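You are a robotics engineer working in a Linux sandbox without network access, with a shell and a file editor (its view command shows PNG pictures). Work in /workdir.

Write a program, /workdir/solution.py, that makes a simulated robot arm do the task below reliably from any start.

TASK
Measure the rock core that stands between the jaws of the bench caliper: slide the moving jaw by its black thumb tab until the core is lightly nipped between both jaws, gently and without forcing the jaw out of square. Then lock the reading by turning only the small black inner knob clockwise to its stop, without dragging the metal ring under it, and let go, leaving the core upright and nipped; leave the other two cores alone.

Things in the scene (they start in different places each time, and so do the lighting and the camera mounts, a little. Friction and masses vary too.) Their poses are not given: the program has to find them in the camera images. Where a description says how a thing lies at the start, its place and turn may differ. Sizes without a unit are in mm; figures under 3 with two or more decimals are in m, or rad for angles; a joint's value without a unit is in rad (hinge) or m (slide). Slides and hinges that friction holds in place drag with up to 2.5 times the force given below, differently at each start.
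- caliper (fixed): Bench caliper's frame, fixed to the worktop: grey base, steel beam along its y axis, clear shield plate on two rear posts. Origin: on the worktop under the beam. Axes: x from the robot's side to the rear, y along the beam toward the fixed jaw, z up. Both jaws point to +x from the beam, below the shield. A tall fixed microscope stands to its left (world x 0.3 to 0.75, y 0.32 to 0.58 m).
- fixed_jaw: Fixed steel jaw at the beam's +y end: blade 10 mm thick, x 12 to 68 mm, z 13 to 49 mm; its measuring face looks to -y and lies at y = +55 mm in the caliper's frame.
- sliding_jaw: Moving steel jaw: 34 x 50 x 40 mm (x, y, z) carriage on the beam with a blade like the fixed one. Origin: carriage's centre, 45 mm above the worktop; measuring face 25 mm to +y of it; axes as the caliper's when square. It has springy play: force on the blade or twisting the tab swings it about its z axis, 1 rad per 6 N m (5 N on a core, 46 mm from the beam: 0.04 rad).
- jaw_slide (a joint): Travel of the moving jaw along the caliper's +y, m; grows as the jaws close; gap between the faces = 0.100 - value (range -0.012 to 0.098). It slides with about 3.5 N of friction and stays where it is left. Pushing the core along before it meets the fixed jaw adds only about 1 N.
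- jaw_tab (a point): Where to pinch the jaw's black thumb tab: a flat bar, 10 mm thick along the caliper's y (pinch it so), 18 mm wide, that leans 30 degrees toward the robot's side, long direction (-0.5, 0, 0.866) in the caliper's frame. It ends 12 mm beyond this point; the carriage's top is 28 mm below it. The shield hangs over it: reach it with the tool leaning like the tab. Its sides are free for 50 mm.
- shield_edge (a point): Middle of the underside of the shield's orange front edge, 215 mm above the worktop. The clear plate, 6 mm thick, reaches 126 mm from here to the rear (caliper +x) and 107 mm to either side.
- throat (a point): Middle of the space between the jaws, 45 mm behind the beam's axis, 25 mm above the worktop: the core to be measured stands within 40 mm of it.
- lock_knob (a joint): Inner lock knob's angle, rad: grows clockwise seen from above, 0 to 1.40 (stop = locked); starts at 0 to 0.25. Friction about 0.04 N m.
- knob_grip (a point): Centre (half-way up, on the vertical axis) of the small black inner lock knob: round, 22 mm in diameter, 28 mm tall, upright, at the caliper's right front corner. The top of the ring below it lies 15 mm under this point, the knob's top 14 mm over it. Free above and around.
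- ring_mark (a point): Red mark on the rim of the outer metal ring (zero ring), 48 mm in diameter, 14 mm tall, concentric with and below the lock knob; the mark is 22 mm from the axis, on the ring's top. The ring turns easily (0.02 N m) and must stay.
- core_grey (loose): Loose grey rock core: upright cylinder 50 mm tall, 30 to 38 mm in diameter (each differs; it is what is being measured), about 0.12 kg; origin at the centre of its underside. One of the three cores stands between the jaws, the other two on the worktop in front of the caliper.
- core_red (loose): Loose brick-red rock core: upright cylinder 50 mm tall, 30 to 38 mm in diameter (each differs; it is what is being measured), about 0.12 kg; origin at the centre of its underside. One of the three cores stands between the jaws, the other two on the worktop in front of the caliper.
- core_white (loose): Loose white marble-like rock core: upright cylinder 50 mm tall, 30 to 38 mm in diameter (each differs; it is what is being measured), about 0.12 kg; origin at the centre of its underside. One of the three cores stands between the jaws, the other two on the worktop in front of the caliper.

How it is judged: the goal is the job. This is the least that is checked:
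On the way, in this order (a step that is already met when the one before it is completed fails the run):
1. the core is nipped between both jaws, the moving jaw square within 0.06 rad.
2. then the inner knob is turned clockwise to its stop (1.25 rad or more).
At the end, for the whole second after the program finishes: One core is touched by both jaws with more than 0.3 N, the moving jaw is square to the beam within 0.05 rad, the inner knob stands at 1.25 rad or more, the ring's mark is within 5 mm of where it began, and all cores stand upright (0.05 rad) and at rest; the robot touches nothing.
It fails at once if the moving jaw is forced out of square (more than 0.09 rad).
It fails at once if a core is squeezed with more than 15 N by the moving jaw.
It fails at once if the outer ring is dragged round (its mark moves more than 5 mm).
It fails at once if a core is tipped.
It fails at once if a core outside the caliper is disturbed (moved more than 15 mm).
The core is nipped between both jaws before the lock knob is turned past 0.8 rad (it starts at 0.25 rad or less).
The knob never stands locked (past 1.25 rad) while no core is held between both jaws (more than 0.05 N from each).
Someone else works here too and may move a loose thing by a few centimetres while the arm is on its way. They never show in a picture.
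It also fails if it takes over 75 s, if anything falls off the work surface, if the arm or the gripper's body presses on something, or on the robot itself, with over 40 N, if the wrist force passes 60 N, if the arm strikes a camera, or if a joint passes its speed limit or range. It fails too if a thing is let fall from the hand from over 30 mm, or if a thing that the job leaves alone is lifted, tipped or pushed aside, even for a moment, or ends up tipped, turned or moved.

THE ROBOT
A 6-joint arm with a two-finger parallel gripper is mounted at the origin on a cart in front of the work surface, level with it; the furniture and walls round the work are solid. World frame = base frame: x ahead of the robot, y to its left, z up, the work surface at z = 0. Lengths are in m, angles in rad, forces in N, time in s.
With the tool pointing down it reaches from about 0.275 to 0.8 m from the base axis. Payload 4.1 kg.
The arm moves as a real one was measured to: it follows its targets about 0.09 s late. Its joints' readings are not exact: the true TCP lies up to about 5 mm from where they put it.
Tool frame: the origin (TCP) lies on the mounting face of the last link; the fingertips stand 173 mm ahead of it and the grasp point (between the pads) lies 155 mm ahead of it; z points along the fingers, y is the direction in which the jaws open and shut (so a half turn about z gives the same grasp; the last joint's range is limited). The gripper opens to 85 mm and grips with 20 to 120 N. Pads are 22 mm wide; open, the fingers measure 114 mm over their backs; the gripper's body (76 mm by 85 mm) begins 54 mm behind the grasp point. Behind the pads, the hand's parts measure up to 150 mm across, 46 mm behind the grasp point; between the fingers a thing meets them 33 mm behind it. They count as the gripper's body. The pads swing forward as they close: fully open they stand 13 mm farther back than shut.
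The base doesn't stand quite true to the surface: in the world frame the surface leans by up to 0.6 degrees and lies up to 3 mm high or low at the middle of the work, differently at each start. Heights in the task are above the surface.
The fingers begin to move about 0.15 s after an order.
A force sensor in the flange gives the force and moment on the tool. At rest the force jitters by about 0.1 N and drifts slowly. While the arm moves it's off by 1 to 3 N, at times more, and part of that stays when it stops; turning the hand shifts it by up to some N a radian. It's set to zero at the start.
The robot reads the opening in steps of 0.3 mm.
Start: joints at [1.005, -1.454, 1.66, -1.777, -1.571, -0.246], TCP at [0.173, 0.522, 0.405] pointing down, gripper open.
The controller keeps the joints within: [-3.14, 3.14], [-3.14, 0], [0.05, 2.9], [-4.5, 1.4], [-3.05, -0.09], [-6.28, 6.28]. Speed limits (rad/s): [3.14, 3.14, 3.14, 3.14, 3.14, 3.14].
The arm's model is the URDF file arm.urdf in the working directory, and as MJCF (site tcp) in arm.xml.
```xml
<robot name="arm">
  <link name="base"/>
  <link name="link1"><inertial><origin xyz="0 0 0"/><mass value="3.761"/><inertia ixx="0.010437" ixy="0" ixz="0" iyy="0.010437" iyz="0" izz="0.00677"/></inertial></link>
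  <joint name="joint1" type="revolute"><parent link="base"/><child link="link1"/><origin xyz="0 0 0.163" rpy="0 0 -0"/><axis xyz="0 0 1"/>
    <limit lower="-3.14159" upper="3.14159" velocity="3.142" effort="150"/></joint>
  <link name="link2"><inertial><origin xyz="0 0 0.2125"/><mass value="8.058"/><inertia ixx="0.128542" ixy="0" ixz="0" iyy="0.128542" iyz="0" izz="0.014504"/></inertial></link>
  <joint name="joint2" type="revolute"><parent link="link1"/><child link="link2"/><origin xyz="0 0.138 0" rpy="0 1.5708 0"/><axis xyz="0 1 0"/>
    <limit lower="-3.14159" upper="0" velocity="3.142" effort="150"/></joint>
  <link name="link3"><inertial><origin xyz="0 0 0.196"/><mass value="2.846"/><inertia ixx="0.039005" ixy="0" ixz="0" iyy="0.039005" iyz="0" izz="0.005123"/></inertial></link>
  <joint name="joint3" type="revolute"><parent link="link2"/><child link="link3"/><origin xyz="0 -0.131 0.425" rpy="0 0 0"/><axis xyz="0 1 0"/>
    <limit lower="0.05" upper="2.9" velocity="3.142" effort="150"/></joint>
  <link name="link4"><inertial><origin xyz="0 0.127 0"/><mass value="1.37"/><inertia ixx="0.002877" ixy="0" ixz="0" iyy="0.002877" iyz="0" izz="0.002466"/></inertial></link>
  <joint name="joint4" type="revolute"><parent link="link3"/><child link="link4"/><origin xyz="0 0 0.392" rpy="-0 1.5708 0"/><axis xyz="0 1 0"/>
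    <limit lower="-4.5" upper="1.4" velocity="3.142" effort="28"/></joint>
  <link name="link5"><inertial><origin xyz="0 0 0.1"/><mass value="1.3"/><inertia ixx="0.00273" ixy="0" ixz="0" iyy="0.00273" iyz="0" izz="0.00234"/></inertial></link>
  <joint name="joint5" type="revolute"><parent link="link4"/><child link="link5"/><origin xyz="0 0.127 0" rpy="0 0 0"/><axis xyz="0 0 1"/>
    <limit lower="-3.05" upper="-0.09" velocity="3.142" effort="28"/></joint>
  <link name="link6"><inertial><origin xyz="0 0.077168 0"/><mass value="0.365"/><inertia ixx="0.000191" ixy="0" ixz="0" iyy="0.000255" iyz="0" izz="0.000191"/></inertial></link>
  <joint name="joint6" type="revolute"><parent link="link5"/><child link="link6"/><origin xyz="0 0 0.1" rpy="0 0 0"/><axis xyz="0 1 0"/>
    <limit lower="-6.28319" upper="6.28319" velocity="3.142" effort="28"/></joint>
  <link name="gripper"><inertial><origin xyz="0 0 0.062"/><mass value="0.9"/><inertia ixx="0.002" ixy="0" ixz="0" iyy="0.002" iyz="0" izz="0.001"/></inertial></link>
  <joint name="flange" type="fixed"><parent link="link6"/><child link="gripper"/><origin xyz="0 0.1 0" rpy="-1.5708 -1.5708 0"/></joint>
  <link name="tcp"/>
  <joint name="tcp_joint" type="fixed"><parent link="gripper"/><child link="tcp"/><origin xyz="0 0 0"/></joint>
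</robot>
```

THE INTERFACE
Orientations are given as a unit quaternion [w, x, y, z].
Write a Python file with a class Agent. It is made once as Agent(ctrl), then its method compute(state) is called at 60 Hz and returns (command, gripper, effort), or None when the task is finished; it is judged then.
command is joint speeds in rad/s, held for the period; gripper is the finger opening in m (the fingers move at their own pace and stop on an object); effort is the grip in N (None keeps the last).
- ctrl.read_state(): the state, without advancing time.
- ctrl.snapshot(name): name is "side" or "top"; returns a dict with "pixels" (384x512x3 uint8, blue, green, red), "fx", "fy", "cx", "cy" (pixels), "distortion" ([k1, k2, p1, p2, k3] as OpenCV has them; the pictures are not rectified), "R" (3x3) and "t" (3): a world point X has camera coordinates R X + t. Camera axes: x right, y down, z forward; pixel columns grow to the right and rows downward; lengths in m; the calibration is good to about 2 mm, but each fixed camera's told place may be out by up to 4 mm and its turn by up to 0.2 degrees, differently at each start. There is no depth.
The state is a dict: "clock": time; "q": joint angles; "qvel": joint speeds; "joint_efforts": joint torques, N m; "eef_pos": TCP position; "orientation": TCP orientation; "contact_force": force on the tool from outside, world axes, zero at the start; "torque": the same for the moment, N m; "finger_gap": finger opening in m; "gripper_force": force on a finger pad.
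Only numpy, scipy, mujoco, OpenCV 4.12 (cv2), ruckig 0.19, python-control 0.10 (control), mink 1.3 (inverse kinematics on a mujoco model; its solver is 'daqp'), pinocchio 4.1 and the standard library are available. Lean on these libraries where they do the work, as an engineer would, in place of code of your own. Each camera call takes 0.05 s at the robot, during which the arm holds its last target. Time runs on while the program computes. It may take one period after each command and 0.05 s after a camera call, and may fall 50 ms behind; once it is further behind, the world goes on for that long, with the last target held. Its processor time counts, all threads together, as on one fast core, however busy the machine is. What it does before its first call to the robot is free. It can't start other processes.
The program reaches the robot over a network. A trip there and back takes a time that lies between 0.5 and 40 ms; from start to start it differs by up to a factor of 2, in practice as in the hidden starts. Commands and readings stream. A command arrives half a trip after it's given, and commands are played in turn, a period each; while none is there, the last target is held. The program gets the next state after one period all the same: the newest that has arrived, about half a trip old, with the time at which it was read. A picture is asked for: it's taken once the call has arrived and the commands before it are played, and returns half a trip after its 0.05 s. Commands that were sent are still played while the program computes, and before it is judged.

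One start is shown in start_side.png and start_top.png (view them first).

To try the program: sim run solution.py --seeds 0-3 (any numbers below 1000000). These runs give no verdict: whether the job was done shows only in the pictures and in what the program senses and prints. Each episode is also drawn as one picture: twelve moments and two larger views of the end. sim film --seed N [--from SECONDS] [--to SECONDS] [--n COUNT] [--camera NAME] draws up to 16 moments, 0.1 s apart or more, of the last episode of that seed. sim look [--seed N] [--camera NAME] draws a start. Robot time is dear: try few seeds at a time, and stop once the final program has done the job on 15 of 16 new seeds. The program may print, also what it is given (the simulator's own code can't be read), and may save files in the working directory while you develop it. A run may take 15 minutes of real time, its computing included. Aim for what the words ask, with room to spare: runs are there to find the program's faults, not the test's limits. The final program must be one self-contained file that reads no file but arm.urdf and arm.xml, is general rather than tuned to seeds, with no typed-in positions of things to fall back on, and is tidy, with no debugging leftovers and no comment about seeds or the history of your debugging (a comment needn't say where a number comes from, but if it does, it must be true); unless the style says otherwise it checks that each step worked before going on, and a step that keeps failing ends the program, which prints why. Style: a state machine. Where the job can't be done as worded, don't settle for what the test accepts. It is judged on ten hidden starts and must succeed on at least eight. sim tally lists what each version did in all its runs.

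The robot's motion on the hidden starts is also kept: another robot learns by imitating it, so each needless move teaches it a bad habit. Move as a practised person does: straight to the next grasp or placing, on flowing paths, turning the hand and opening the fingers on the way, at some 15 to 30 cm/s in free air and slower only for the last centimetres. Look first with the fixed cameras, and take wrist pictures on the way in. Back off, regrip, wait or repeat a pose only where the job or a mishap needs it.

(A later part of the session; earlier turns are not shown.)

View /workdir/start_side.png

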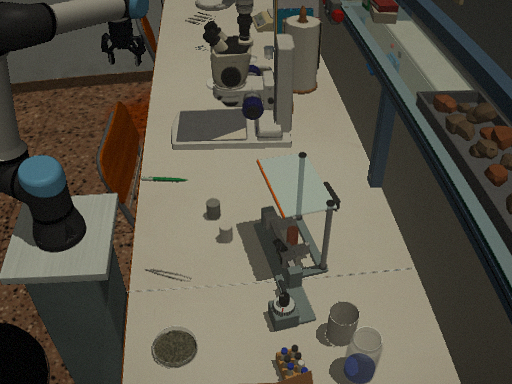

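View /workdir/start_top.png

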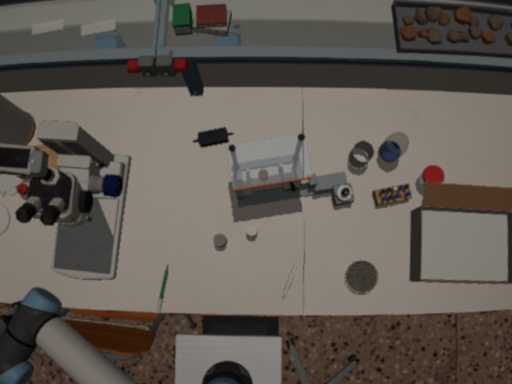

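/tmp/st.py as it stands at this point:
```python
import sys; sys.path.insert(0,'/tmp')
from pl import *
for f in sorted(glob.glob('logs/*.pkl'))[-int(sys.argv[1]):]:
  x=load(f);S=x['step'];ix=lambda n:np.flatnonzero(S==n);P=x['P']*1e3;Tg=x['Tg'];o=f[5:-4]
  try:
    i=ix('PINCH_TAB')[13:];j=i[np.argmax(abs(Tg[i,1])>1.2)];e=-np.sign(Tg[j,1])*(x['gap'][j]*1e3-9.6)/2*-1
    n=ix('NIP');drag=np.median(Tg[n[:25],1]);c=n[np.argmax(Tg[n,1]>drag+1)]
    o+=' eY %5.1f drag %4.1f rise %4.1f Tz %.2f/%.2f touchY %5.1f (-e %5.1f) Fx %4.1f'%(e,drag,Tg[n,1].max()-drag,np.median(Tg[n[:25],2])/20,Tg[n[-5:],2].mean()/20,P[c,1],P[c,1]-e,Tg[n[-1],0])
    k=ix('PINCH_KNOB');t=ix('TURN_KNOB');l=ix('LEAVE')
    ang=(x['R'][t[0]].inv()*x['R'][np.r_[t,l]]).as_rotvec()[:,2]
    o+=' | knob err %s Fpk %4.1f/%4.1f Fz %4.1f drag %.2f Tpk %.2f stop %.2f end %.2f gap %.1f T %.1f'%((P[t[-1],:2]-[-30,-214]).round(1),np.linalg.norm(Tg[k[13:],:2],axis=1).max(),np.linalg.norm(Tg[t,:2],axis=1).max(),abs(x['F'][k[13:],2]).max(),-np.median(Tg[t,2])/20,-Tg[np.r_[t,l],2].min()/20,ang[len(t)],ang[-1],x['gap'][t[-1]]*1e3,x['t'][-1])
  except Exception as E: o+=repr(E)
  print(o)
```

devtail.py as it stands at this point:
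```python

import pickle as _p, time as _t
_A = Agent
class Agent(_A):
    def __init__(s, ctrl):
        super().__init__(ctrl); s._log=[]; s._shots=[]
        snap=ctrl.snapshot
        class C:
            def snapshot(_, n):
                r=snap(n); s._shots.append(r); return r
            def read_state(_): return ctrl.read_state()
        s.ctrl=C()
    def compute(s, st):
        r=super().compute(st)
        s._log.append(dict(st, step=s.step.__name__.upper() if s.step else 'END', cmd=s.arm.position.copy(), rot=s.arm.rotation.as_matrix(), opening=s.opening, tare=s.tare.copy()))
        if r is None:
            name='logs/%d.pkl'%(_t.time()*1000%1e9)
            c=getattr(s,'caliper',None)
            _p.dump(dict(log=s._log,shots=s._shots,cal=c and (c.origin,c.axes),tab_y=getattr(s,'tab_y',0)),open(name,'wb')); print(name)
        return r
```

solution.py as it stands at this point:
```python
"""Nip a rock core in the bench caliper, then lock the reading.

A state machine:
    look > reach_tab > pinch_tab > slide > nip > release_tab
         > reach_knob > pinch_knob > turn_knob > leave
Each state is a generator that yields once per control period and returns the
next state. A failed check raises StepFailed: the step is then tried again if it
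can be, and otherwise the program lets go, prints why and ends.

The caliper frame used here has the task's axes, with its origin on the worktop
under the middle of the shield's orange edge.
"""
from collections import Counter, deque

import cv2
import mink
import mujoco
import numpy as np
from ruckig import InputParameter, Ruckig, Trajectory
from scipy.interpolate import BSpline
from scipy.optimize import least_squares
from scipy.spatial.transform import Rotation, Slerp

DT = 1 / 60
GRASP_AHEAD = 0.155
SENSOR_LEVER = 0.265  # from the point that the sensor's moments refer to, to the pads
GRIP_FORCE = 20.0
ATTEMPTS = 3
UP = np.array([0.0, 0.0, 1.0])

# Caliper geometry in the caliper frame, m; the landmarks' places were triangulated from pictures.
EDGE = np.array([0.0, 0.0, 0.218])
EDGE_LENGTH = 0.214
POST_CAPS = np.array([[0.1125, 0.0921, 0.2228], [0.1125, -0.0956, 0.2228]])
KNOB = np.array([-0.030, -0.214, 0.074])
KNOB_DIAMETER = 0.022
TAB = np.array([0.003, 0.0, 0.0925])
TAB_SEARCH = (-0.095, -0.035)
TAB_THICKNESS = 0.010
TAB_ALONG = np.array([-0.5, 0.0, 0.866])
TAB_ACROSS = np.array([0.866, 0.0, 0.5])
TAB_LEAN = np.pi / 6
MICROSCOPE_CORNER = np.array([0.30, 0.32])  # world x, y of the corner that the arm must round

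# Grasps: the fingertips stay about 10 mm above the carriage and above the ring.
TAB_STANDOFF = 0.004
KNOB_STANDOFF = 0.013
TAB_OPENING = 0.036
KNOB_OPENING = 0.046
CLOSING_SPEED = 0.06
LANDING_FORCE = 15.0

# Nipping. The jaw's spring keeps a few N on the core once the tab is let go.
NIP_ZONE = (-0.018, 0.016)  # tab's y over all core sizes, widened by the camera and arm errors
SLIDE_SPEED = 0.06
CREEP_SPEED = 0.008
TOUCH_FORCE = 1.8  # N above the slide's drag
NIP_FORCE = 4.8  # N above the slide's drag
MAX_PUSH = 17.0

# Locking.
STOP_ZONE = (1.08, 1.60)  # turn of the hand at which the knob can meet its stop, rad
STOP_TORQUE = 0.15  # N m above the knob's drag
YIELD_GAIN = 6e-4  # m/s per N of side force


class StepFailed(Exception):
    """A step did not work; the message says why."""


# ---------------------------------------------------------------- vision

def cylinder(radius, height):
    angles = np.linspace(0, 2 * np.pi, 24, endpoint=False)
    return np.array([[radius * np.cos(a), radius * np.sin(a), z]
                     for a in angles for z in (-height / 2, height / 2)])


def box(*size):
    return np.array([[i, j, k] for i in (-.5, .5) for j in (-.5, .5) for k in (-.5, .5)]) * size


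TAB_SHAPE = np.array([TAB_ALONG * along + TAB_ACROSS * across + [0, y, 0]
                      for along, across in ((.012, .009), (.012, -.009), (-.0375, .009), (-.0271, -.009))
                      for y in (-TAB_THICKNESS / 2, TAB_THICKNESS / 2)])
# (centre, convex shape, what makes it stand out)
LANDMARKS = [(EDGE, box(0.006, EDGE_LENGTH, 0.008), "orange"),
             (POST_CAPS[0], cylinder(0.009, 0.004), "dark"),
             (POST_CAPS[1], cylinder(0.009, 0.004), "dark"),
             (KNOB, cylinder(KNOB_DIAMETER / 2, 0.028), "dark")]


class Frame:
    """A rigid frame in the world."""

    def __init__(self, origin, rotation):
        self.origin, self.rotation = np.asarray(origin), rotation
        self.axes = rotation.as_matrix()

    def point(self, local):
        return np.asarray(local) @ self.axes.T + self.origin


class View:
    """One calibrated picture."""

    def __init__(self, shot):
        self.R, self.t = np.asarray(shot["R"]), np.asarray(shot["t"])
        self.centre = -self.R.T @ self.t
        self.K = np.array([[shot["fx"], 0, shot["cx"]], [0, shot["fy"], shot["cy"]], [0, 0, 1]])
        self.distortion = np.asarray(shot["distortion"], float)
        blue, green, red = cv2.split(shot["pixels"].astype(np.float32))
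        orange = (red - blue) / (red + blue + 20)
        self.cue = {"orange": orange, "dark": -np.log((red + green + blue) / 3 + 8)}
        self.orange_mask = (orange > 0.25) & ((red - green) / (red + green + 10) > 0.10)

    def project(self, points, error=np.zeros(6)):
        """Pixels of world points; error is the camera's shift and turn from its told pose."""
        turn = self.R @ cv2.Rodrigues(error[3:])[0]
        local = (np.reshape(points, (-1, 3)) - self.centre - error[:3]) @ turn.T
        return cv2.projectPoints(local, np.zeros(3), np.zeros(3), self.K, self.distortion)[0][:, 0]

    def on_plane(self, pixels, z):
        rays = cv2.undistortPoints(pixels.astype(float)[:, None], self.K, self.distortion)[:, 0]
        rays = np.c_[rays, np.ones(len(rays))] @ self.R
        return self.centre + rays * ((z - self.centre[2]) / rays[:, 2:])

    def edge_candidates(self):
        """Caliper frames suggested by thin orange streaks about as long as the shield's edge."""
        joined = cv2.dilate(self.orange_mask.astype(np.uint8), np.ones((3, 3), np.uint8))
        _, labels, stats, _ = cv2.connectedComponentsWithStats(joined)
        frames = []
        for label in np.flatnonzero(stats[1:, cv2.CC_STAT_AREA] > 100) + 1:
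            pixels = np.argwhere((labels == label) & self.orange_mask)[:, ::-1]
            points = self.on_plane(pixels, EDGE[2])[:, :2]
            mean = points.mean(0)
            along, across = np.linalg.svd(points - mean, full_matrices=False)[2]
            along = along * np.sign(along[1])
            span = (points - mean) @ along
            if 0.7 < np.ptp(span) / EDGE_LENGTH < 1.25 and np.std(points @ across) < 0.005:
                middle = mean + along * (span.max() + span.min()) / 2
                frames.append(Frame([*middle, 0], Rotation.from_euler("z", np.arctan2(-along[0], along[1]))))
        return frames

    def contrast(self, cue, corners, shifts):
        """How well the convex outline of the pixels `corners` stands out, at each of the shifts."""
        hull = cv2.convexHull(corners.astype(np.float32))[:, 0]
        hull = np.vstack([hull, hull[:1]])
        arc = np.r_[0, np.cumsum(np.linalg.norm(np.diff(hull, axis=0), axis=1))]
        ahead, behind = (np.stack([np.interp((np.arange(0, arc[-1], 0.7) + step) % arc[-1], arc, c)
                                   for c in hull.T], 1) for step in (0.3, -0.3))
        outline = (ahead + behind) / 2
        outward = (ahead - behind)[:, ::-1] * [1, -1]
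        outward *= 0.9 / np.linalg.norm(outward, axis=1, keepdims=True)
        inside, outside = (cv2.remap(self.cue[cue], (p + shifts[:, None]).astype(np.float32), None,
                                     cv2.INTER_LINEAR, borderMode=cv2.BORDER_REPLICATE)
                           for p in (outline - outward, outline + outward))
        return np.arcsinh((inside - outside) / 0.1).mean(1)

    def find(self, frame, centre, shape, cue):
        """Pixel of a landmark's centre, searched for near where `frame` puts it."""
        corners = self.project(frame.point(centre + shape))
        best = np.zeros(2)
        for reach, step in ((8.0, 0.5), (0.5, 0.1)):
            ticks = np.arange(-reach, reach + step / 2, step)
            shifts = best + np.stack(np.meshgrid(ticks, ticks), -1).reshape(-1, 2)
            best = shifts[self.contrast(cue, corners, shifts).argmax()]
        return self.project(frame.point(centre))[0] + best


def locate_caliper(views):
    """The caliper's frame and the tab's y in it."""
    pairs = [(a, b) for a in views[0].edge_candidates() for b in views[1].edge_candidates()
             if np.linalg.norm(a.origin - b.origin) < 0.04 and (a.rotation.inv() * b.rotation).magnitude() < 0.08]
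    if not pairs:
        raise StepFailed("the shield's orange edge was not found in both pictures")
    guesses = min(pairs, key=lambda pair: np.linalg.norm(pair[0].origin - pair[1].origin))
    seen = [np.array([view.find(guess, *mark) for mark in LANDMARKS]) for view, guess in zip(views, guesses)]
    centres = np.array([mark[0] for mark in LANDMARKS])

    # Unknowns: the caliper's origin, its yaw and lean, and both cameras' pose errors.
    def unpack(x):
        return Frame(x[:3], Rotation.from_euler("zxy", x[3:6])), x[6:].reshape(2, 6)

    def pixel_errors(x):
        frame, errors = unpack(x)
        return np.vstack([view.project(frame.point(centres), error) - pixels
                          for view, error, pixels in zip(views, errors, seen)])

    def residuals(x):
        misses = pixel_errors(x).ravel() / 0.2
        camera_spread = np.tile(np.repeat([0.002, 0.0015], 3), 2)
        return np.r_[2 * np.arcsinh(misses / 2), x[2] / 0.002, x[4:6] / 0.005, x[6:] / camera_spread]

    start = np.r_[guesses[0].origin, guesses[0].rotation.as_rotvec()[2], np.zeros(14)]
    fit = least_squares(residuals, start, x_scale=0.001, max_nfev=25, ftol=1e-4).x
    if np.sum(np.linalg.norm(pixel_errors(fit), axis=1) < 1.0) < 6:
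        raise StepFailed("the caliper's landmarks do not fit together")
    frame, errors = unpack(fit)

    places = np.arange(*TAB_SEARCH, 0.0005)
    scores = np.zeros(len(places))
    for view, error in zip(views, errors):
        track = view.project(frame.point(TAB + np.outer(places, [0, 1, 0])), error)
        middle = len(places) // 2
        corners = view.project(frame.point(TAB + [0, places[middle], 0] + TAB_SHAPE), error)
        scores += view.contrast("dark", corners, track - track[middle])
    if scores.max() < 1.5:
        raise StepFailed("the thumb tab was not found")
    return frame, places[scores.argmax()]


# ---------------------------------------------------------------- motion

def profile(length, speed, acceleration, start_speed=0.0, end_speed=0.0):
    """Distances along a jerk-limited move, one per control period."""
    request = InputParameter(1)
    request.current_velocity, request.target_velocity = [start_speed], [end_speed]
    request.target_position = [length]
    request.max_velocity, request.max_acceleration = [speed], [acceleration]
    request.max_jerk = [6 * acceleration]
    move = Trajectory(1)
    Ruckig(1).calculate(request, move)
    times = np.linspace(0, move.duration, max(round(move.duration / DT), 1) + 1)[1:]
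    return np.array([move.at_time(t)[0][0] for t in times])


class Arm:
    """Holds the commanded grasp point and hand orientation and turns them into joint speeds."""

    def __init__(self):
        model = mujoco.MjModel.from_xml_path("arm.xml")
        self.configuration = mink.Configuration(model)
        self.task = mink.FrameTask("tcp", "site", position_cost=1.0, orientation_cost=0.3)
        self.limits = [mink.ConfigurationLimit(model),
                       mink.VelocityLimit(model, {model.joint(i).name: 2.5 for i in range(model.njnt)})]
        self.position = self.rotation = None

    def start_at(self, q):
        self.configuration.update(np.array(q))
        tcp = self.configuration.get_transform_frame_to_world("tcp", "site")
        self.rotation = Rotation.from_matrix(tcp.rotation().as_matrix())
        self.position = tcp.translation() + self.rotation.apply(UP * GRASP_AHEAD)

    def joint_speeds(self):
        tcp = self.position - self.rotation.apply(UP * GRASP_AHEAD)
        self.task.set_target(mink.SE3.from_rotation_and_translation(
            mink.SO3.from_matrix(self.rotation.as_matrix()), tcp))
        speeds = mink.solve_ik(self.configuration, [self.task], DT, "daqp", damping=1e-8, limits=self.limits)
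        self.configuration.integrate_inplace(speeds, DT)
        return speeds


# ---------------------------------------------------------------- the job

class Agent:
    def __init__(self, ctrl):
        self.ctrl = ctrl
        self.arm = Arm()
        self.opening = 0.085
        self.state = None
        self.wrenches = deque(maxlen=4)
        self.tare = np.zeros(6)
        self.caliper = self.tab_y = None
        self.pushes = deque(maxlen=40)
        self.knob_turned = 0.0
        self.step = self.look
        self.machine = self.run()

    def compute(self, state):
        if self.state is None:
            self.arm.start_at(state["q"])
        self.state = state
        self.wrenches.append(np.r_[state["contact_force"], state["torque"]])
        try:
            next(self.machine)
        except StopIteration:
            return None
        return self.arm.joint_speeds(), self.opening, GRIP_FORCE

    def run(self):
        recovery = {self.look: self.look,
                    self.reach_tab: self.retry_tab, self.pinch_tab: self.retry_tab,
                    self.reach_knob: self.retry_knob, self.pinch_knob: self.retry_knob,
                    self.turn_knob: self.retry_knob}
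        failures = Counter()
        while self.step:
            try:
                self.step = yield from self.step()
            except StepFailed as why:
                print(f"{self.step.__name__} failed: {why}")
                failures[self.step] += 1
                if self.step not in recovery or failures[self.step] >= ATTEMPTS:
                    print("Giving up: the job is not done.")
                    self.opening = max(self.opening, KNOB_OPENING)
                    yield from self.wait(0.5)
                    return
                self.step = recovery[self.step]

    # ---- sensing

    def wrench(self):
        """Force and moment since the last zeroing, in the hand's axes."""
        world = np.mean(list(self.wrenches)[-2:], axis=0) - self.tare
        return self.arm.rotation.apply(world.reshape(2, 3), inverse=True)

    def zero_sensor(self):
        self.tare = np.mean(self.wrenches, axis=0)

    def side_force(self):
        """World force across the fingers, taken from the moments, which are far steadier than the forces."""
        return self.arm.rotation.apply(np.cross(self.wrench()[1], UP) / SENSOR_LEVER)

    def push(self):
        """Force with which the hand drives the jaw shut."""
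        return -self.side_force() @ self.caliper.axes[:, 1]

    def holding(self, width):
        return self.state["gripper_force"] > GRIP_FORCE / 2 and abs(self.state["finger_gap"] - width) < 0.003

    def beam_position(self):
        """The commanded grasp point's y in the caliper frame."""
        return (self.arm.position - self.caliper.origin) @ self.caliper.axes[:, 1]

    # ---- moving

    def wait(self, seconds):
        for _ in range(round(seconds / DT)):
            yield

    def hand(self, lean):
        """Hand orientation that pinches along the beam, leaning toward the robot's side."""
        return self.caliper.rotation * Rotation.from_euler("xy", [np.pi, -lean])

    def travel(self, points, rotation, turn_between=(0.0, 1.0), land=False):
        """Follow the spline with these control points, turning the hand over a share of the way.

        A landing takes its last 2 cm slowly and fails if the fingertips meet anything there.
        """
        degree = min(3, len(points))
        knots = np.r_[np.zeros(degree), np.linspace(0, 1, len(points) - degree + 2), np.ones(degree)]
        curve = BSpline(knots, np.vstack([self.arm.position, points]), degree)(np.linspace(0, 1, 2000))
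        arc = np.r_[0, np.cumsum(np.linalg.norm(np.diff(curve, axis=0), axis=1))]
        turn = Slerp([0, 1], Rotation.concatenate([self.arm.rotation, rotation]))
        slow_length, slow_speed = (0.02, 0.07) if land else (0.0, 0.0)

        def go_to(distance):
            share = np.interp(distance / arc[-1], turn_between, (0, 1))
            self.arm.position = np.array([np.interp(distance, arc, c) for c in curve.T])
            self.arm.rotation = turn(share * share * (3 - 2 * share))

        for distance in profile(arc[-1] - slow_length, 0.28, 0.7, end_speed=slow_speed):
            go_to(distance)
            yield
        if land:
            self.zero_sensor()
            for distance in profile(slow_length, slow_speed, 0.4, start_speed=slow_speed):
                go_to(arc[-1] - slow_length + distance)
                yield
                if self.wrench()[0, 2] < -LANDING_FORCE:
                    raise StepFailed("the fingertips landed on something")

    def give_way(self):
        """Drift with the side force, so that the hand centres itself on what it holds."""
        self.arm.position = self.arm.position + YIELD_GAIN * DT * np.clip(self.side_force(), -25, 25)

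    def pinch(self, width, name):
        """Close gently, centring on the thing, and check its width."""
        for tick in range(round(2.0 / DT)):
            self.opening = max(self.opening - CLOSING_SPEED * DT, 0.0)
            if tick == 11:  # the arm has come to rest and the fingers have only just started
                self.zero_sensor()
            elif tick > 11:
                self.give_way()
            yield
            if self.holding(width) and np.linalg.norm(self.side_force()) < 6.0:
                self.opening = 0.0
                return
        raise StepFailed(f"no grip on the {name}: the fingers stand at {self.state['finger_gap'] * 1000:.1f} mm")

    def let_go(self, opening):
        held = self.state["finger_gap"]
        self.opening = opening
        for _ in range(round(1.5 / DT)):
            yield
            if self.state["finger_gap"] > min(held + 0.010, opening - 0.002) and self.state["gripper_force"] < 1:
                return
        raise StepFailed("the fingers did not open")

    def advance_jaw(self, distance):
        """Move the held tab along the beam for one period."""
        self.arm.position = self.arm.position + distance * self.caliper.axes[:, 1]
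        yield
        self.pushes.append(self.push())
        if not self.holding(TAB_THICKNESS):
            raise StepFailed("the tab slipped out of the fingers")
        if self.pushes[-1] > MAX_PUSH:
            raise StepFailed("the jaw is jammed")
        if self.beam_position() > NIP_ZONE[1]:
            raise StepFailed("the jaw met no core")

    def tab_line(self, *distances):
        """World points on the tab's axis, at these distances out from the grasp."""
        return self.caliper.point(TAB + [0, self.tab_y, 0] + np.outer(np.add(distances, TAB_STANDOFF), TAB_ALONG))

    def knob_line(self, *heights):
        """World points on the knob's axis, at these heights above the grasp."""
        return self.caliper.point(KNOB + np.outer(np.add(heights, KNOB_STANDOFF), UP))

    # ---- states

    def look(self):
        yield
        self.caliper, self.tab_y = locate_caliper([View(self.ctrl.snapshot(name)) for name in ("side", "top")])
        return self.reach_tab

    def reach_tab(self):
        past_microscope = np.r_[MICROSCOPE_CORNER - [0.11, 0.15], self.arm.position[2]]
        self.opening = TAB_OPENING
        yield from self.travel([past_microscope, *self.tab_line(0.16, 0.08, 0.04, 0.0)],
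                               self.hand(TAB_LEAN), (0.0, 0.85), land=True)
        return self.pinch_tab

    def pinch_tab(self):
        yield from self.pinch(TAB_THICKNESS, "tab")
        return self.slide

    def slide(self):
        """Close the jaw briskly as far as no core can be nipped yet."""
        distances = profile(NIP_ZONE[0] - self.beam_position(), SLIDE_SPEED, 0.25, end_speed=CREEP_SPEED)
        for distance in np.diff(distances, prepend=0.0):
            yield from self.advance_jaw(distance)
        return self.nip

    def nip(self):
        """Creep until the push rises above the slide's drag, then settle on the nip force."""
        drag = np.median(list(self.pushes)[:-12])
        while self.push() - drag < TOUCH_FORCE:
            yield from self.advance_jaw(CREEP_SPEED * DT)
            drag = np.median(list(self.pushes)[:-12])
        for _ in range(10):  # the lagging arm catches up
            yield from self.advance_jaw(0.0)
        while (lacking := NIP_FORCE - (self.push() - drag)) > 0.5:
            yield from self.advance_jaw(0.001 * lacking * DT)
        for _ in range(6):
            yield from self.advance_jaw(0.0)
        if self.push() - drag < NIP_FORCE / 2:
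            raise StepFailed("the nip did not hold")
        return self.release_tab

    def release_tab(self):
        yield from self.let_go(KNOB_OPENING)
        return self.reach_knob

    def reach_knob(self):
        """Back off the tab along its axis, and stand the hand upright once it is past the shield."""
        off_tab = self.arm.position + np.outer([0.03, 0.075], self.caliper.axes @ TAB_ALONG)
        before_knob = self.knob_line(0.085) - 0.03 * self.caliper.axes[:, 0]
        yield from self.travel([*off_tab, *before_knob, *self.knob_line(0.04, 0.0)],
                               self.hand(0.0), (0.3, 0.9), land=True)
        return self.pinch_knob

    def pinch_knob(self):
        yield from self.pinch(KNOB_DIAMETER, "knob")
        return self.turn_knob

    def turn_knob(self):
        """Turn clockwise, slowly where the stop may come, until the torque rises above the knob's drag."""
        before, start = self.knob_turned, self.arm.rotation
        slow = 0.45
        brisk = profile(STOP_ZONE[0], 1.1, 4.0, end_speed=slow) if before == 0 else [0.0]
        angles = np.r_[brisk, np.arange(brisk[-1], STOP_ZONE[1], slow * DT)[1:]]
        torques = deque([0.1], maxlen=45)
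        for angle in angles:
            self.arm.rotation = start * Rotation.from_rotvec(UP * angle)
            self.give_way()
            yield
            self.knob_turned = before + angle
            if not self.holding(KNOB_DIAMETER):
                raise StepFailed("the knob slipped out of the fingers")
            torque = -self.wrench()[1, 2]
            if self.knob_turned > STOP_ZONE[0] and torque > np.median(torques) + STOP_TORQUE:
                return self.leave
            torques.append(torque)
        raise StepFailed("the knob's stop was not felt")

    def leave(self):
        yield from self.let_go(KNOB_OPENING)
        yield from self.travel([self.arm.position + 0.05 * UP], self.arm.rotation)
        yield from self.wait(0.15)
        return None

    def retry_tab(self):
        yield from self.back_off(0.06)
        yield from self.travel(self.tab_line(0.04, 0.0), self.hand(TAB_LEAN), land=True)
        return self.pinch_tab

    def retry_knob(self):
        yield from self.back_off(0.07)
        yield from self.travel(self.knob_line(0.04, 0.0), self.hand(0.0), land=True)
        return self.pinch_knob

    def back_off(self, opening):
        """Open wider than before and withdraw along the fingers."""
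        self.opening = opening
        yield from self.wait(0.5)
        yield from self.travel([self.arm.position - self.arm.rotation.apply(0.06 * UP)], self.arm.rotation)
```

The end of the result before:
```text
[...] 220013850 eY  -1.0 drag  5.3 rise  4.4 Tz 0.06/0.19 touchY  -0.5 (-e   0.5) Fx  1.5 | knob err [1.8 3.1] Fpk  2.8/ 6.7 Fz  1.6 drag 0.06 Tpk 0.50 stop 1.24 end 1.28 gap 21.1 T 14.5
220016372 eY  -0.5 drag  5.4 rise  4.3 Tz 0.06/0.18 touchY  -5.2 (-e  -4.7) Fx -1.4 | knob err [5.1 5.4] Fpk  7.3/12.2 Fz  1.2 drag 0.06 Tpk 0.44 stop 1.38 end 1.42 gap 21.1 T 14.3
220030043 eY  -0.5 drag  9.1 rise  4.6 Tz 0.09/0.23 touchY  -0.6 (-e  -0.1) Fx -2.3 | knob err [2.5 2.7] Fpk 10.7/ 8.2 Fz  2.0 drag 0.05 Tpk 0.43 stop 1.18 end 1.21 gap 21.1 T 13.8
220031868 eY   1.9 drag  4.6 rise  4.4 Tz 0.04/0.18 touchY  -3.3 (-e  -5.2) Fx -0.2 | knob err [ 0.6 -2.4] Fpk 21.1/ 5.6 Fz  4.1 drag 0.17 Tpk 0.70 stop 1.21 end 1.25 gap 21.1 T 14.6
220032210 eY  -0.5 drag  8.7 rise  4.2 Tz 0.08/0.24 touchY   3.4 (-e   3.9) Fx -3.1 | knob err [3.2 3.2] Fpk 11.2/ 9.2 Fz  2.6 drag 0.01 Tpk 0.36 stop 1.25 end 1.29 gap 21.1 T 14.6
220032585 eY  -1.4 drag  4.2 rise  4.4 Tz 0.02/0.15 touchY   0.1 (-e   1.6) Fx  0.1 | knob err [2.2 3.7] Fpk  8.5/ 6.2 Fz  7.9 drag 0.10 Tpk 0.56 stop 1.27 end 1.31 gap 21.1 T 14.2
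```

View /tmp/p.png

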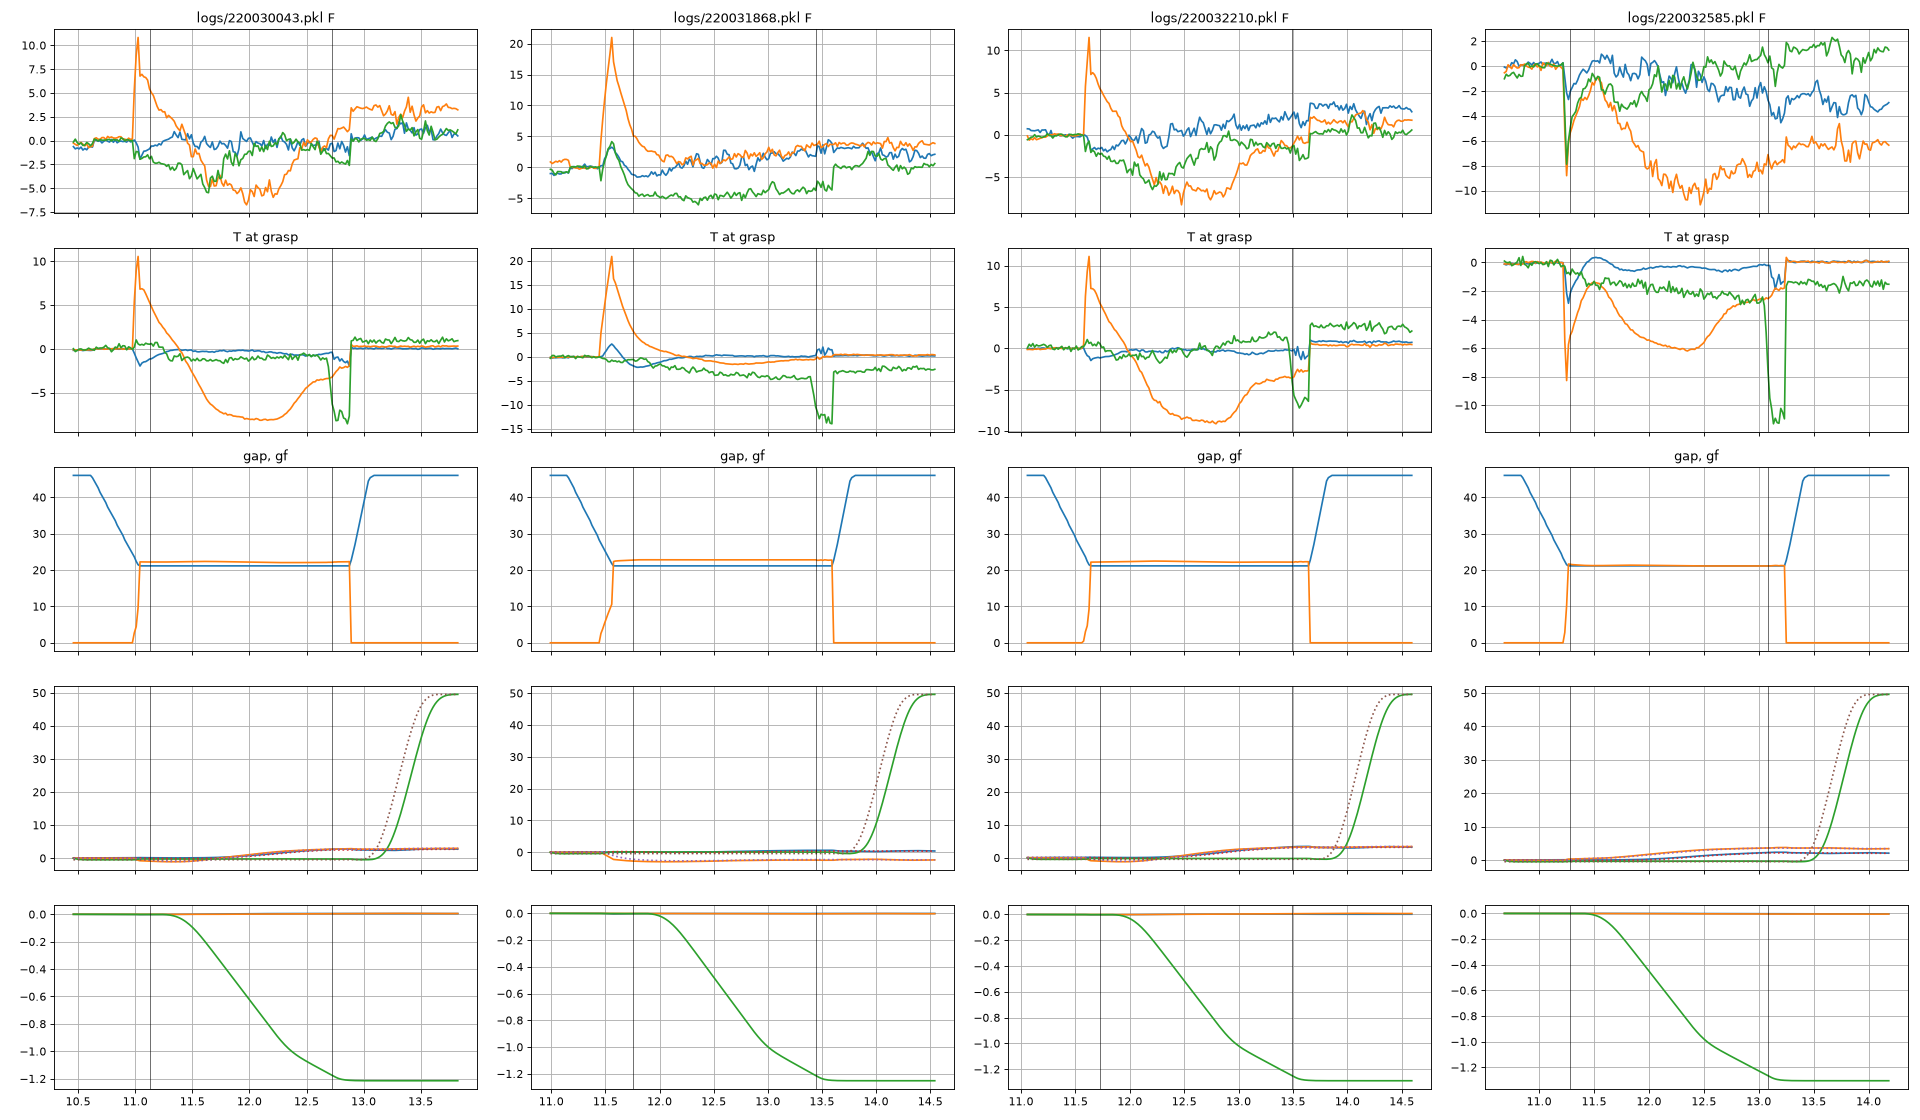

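```bash
cd /workdir; python - <<'E'
s=open('solution.py').read()
s=s.replace('''NIP_ZONE = (-0.018, 0.016)  # tab's y over all core sizes, widened by the camera and arm errors''','''NIP_ZONE = (-0.013, 0.014)  # the tab's y at the nip for all core sizes, with a margin''')
s=s.replace('''        """Close gently, centring on the thing, and check its width."""
        for tick''','''        """Close gently, centring on the thing, and check its width.

        Returns how far along the beam the thing was off centre, as told by the finger that touched first.
        """
        off_centre = None
        for tick''')
s=s.replace('''                self.give_way()
            yield
            if self.holding(width) and np.linalg.norm(self.side_force()) < 6.0:
                self.opening = 0.0
                return
''','''                self.give_way()
                if off_centre is None and self.state["gripper_force"] > 0.5 and abs(self.push()) > 1.0:
                    off_centre = -np.sign(self.push()) * max(self.state["finger_gap"] - width, 0.0) / 2
            yield
            if self.holding(width) and np.linalg.norm(self.side_force()) < 6.0:
                self.opening = 0.0
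                return off_centre or 0.0
''')
s=s.replace('''        yield from self.pinch(TAB_THICKNESS, "tab")
''','''        """Pinch the tab, and correct the caliper's place by where the tab was felt."""
        off_centre = yield from self.pinch(TAB_THICKNESS, "tab")
        self.caliper = Frame(self.caliper.point([0, off_centre, 0]), self.caliper.rotation)
''')
s=s.replace('''KNOB_STANDOFF = 0.013
''','''KNOB_STANDOFF = 0.013
KNOB_FELT_OFFSET = np.array([0.003, -0.001, 0.0])  # where the fingers find the knob, on average, from where it is seen
''').replace("point(KNOB + np.outer(np.add(heights","point(KNOB + KNOB_FELT_OFFSET + np.outer(np.add(heights")
open('solution.py','w').write(s)
s=open('devtail.py').read()
s=s.replace("        if r is None:\n","        if r is None:\n            s.ctrl.snapshot('side'); s.ctrl.snapshot('top')\n")
open('devtail.py','w').write(s)
E
cat > probe.py <<'E'

_leave=_A.leave
def leave(s):
    yield from _leave(s)
    s.opening=0.0
    p=s.knob_line(0.032)[0]
    yield from s.travel([p],s.arm.rotation)
    yield from s.wait(0.5)
    s.zero_sensor()
    for i in range(300):
        s.arm.position=s.arm.position-UP*0.005*DT
        yield
        if s.wrench()[0,2]<-5: break
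    P=s.state['eef_pos']+Rotation.from_quat(s.state['orientation'],scalar_first=True).apply(UP*.173)
    print('knob top felt minus predicted, mm',((P-s.caliper.origin)@s.caliper.axes)[2]*1e3-88)
    yield from s.travel([s.arm.position+0.05*UP],s.arm.rotation)
_A.leave=leave
E
cat solution.py devtail.py > dev.py; cat dev.py probe.py > devp.py;  sim run devp.py --seeds 9-13 | grep -v drawn; python /tmp/st.py 5
```

```text
seed 9: ran (18.36 s)
  peaks (forces smoothed over 0.04 s; joint_speed as a share of its limit): {'wrist_N': 11.91, 'joint_speed': 0.43}
  printed:
    knob top felt minus predicted, mm 4.75177215807787
    logs/220129080.pkl
seed 10: ran (18.75 s)
  peaks (forces smoothed over 0.04 s; joint_speed as a share of its limit): {'wrist_N': 8.63, 'joint_speed': 0.46}
  printed:
    knob top felt minus predicted, mm 5.924254904598527
    logs/220127557.pkl
seed 11: ran (20.07 s)
  peaks (forces smoothed over 0.04 s; joint_speed as a share of its limit): {'wrist_N': 14.18, 'joint_speed': 0.49}
  printed:
    knob top felt minus predicted, mm 2.593761441781581
    logs/220129515.pkl
seed 12: ran (18.01 s)
  peaks (forces smoothed over 0.04 s; joint_speed as a share of its limit): {'wrist_N': 15.09, 'joint_speed': 0.53}
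  printed:
    knob top felt minus predicted, mm 4.8970005180442655
    logs/220129027.pkl
seed 13: ran (18.4 s)
  peaks (forces smoothed over 0.04 s; joint_speed as a share of its limit): {'wrist_N': 8.68, 'joint_speed': 0.5}
  printed:
    knob top felt minus predicted, mm 4.546053772539324
    logs/220156858.pkl
5 run
220127557 eY   3.9 drag  5.3 rise  4.4 Tz 0.01/0.12 touchY  -2.1 (-e  -6.0) Fx -1.5 | knob err [ 3.8 -1. ] Fpk  9.6/ 5.6 Fz  2.8 drag 0.05 Tpk 0.48 stop 1.20 end 1.24 gap 21.1 T 17.3
220129027 eY   1.4 drag  9.2 rise  4.5 Tz 0.09/0.25 touchY  -4.9 (-e  -6.4) Fx -3.5 | knob err [5.9 0.8] Fpk 15.1/ 7.1 Fz  3.0 drag 0.10 Tpk 0.58 stop 1.36 end 1.39 gap 21.1 T 16.6
220129080 eY   3.4 drag  6.2 rise  4.4 Tz 0.00/0.11 touchY  -6.2 (-e  -9.6) Fx  1.8 | knob err [ 2.6 -2.5] Fpk  7.3/ 4.6 Fz  2.1 drag 0.09 Tpk 0.62 stop 1.35 end 1.39 gap 21.1 T 17.0
220129515 eY   0.5 drag  9.4 rise  4.8 Tz 0.05/0.18 touchY   2.4 (-e   1.9) Fx  1.5 | knob err [5.2 0.8] Fpk  8.5/ 5.7 Fz  0.9 drag 0.06 Tpk 0.51 stop 1.29 end 1.33 gap 21.1 T 18.7
220156858 eY   1.4 drag  4.9 rise  4.4 Tz 0.02/0.12 touchY  -6.3 (-e  -7.7) Fx -0.6 | knob err [ 3.6 -1.6] Fpk 10.4/ 5.7 Fz  1.3 drag 0.01 Tpk 0.45 stop 1.30 end 1.33 gap 21.1 T 17.0
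```

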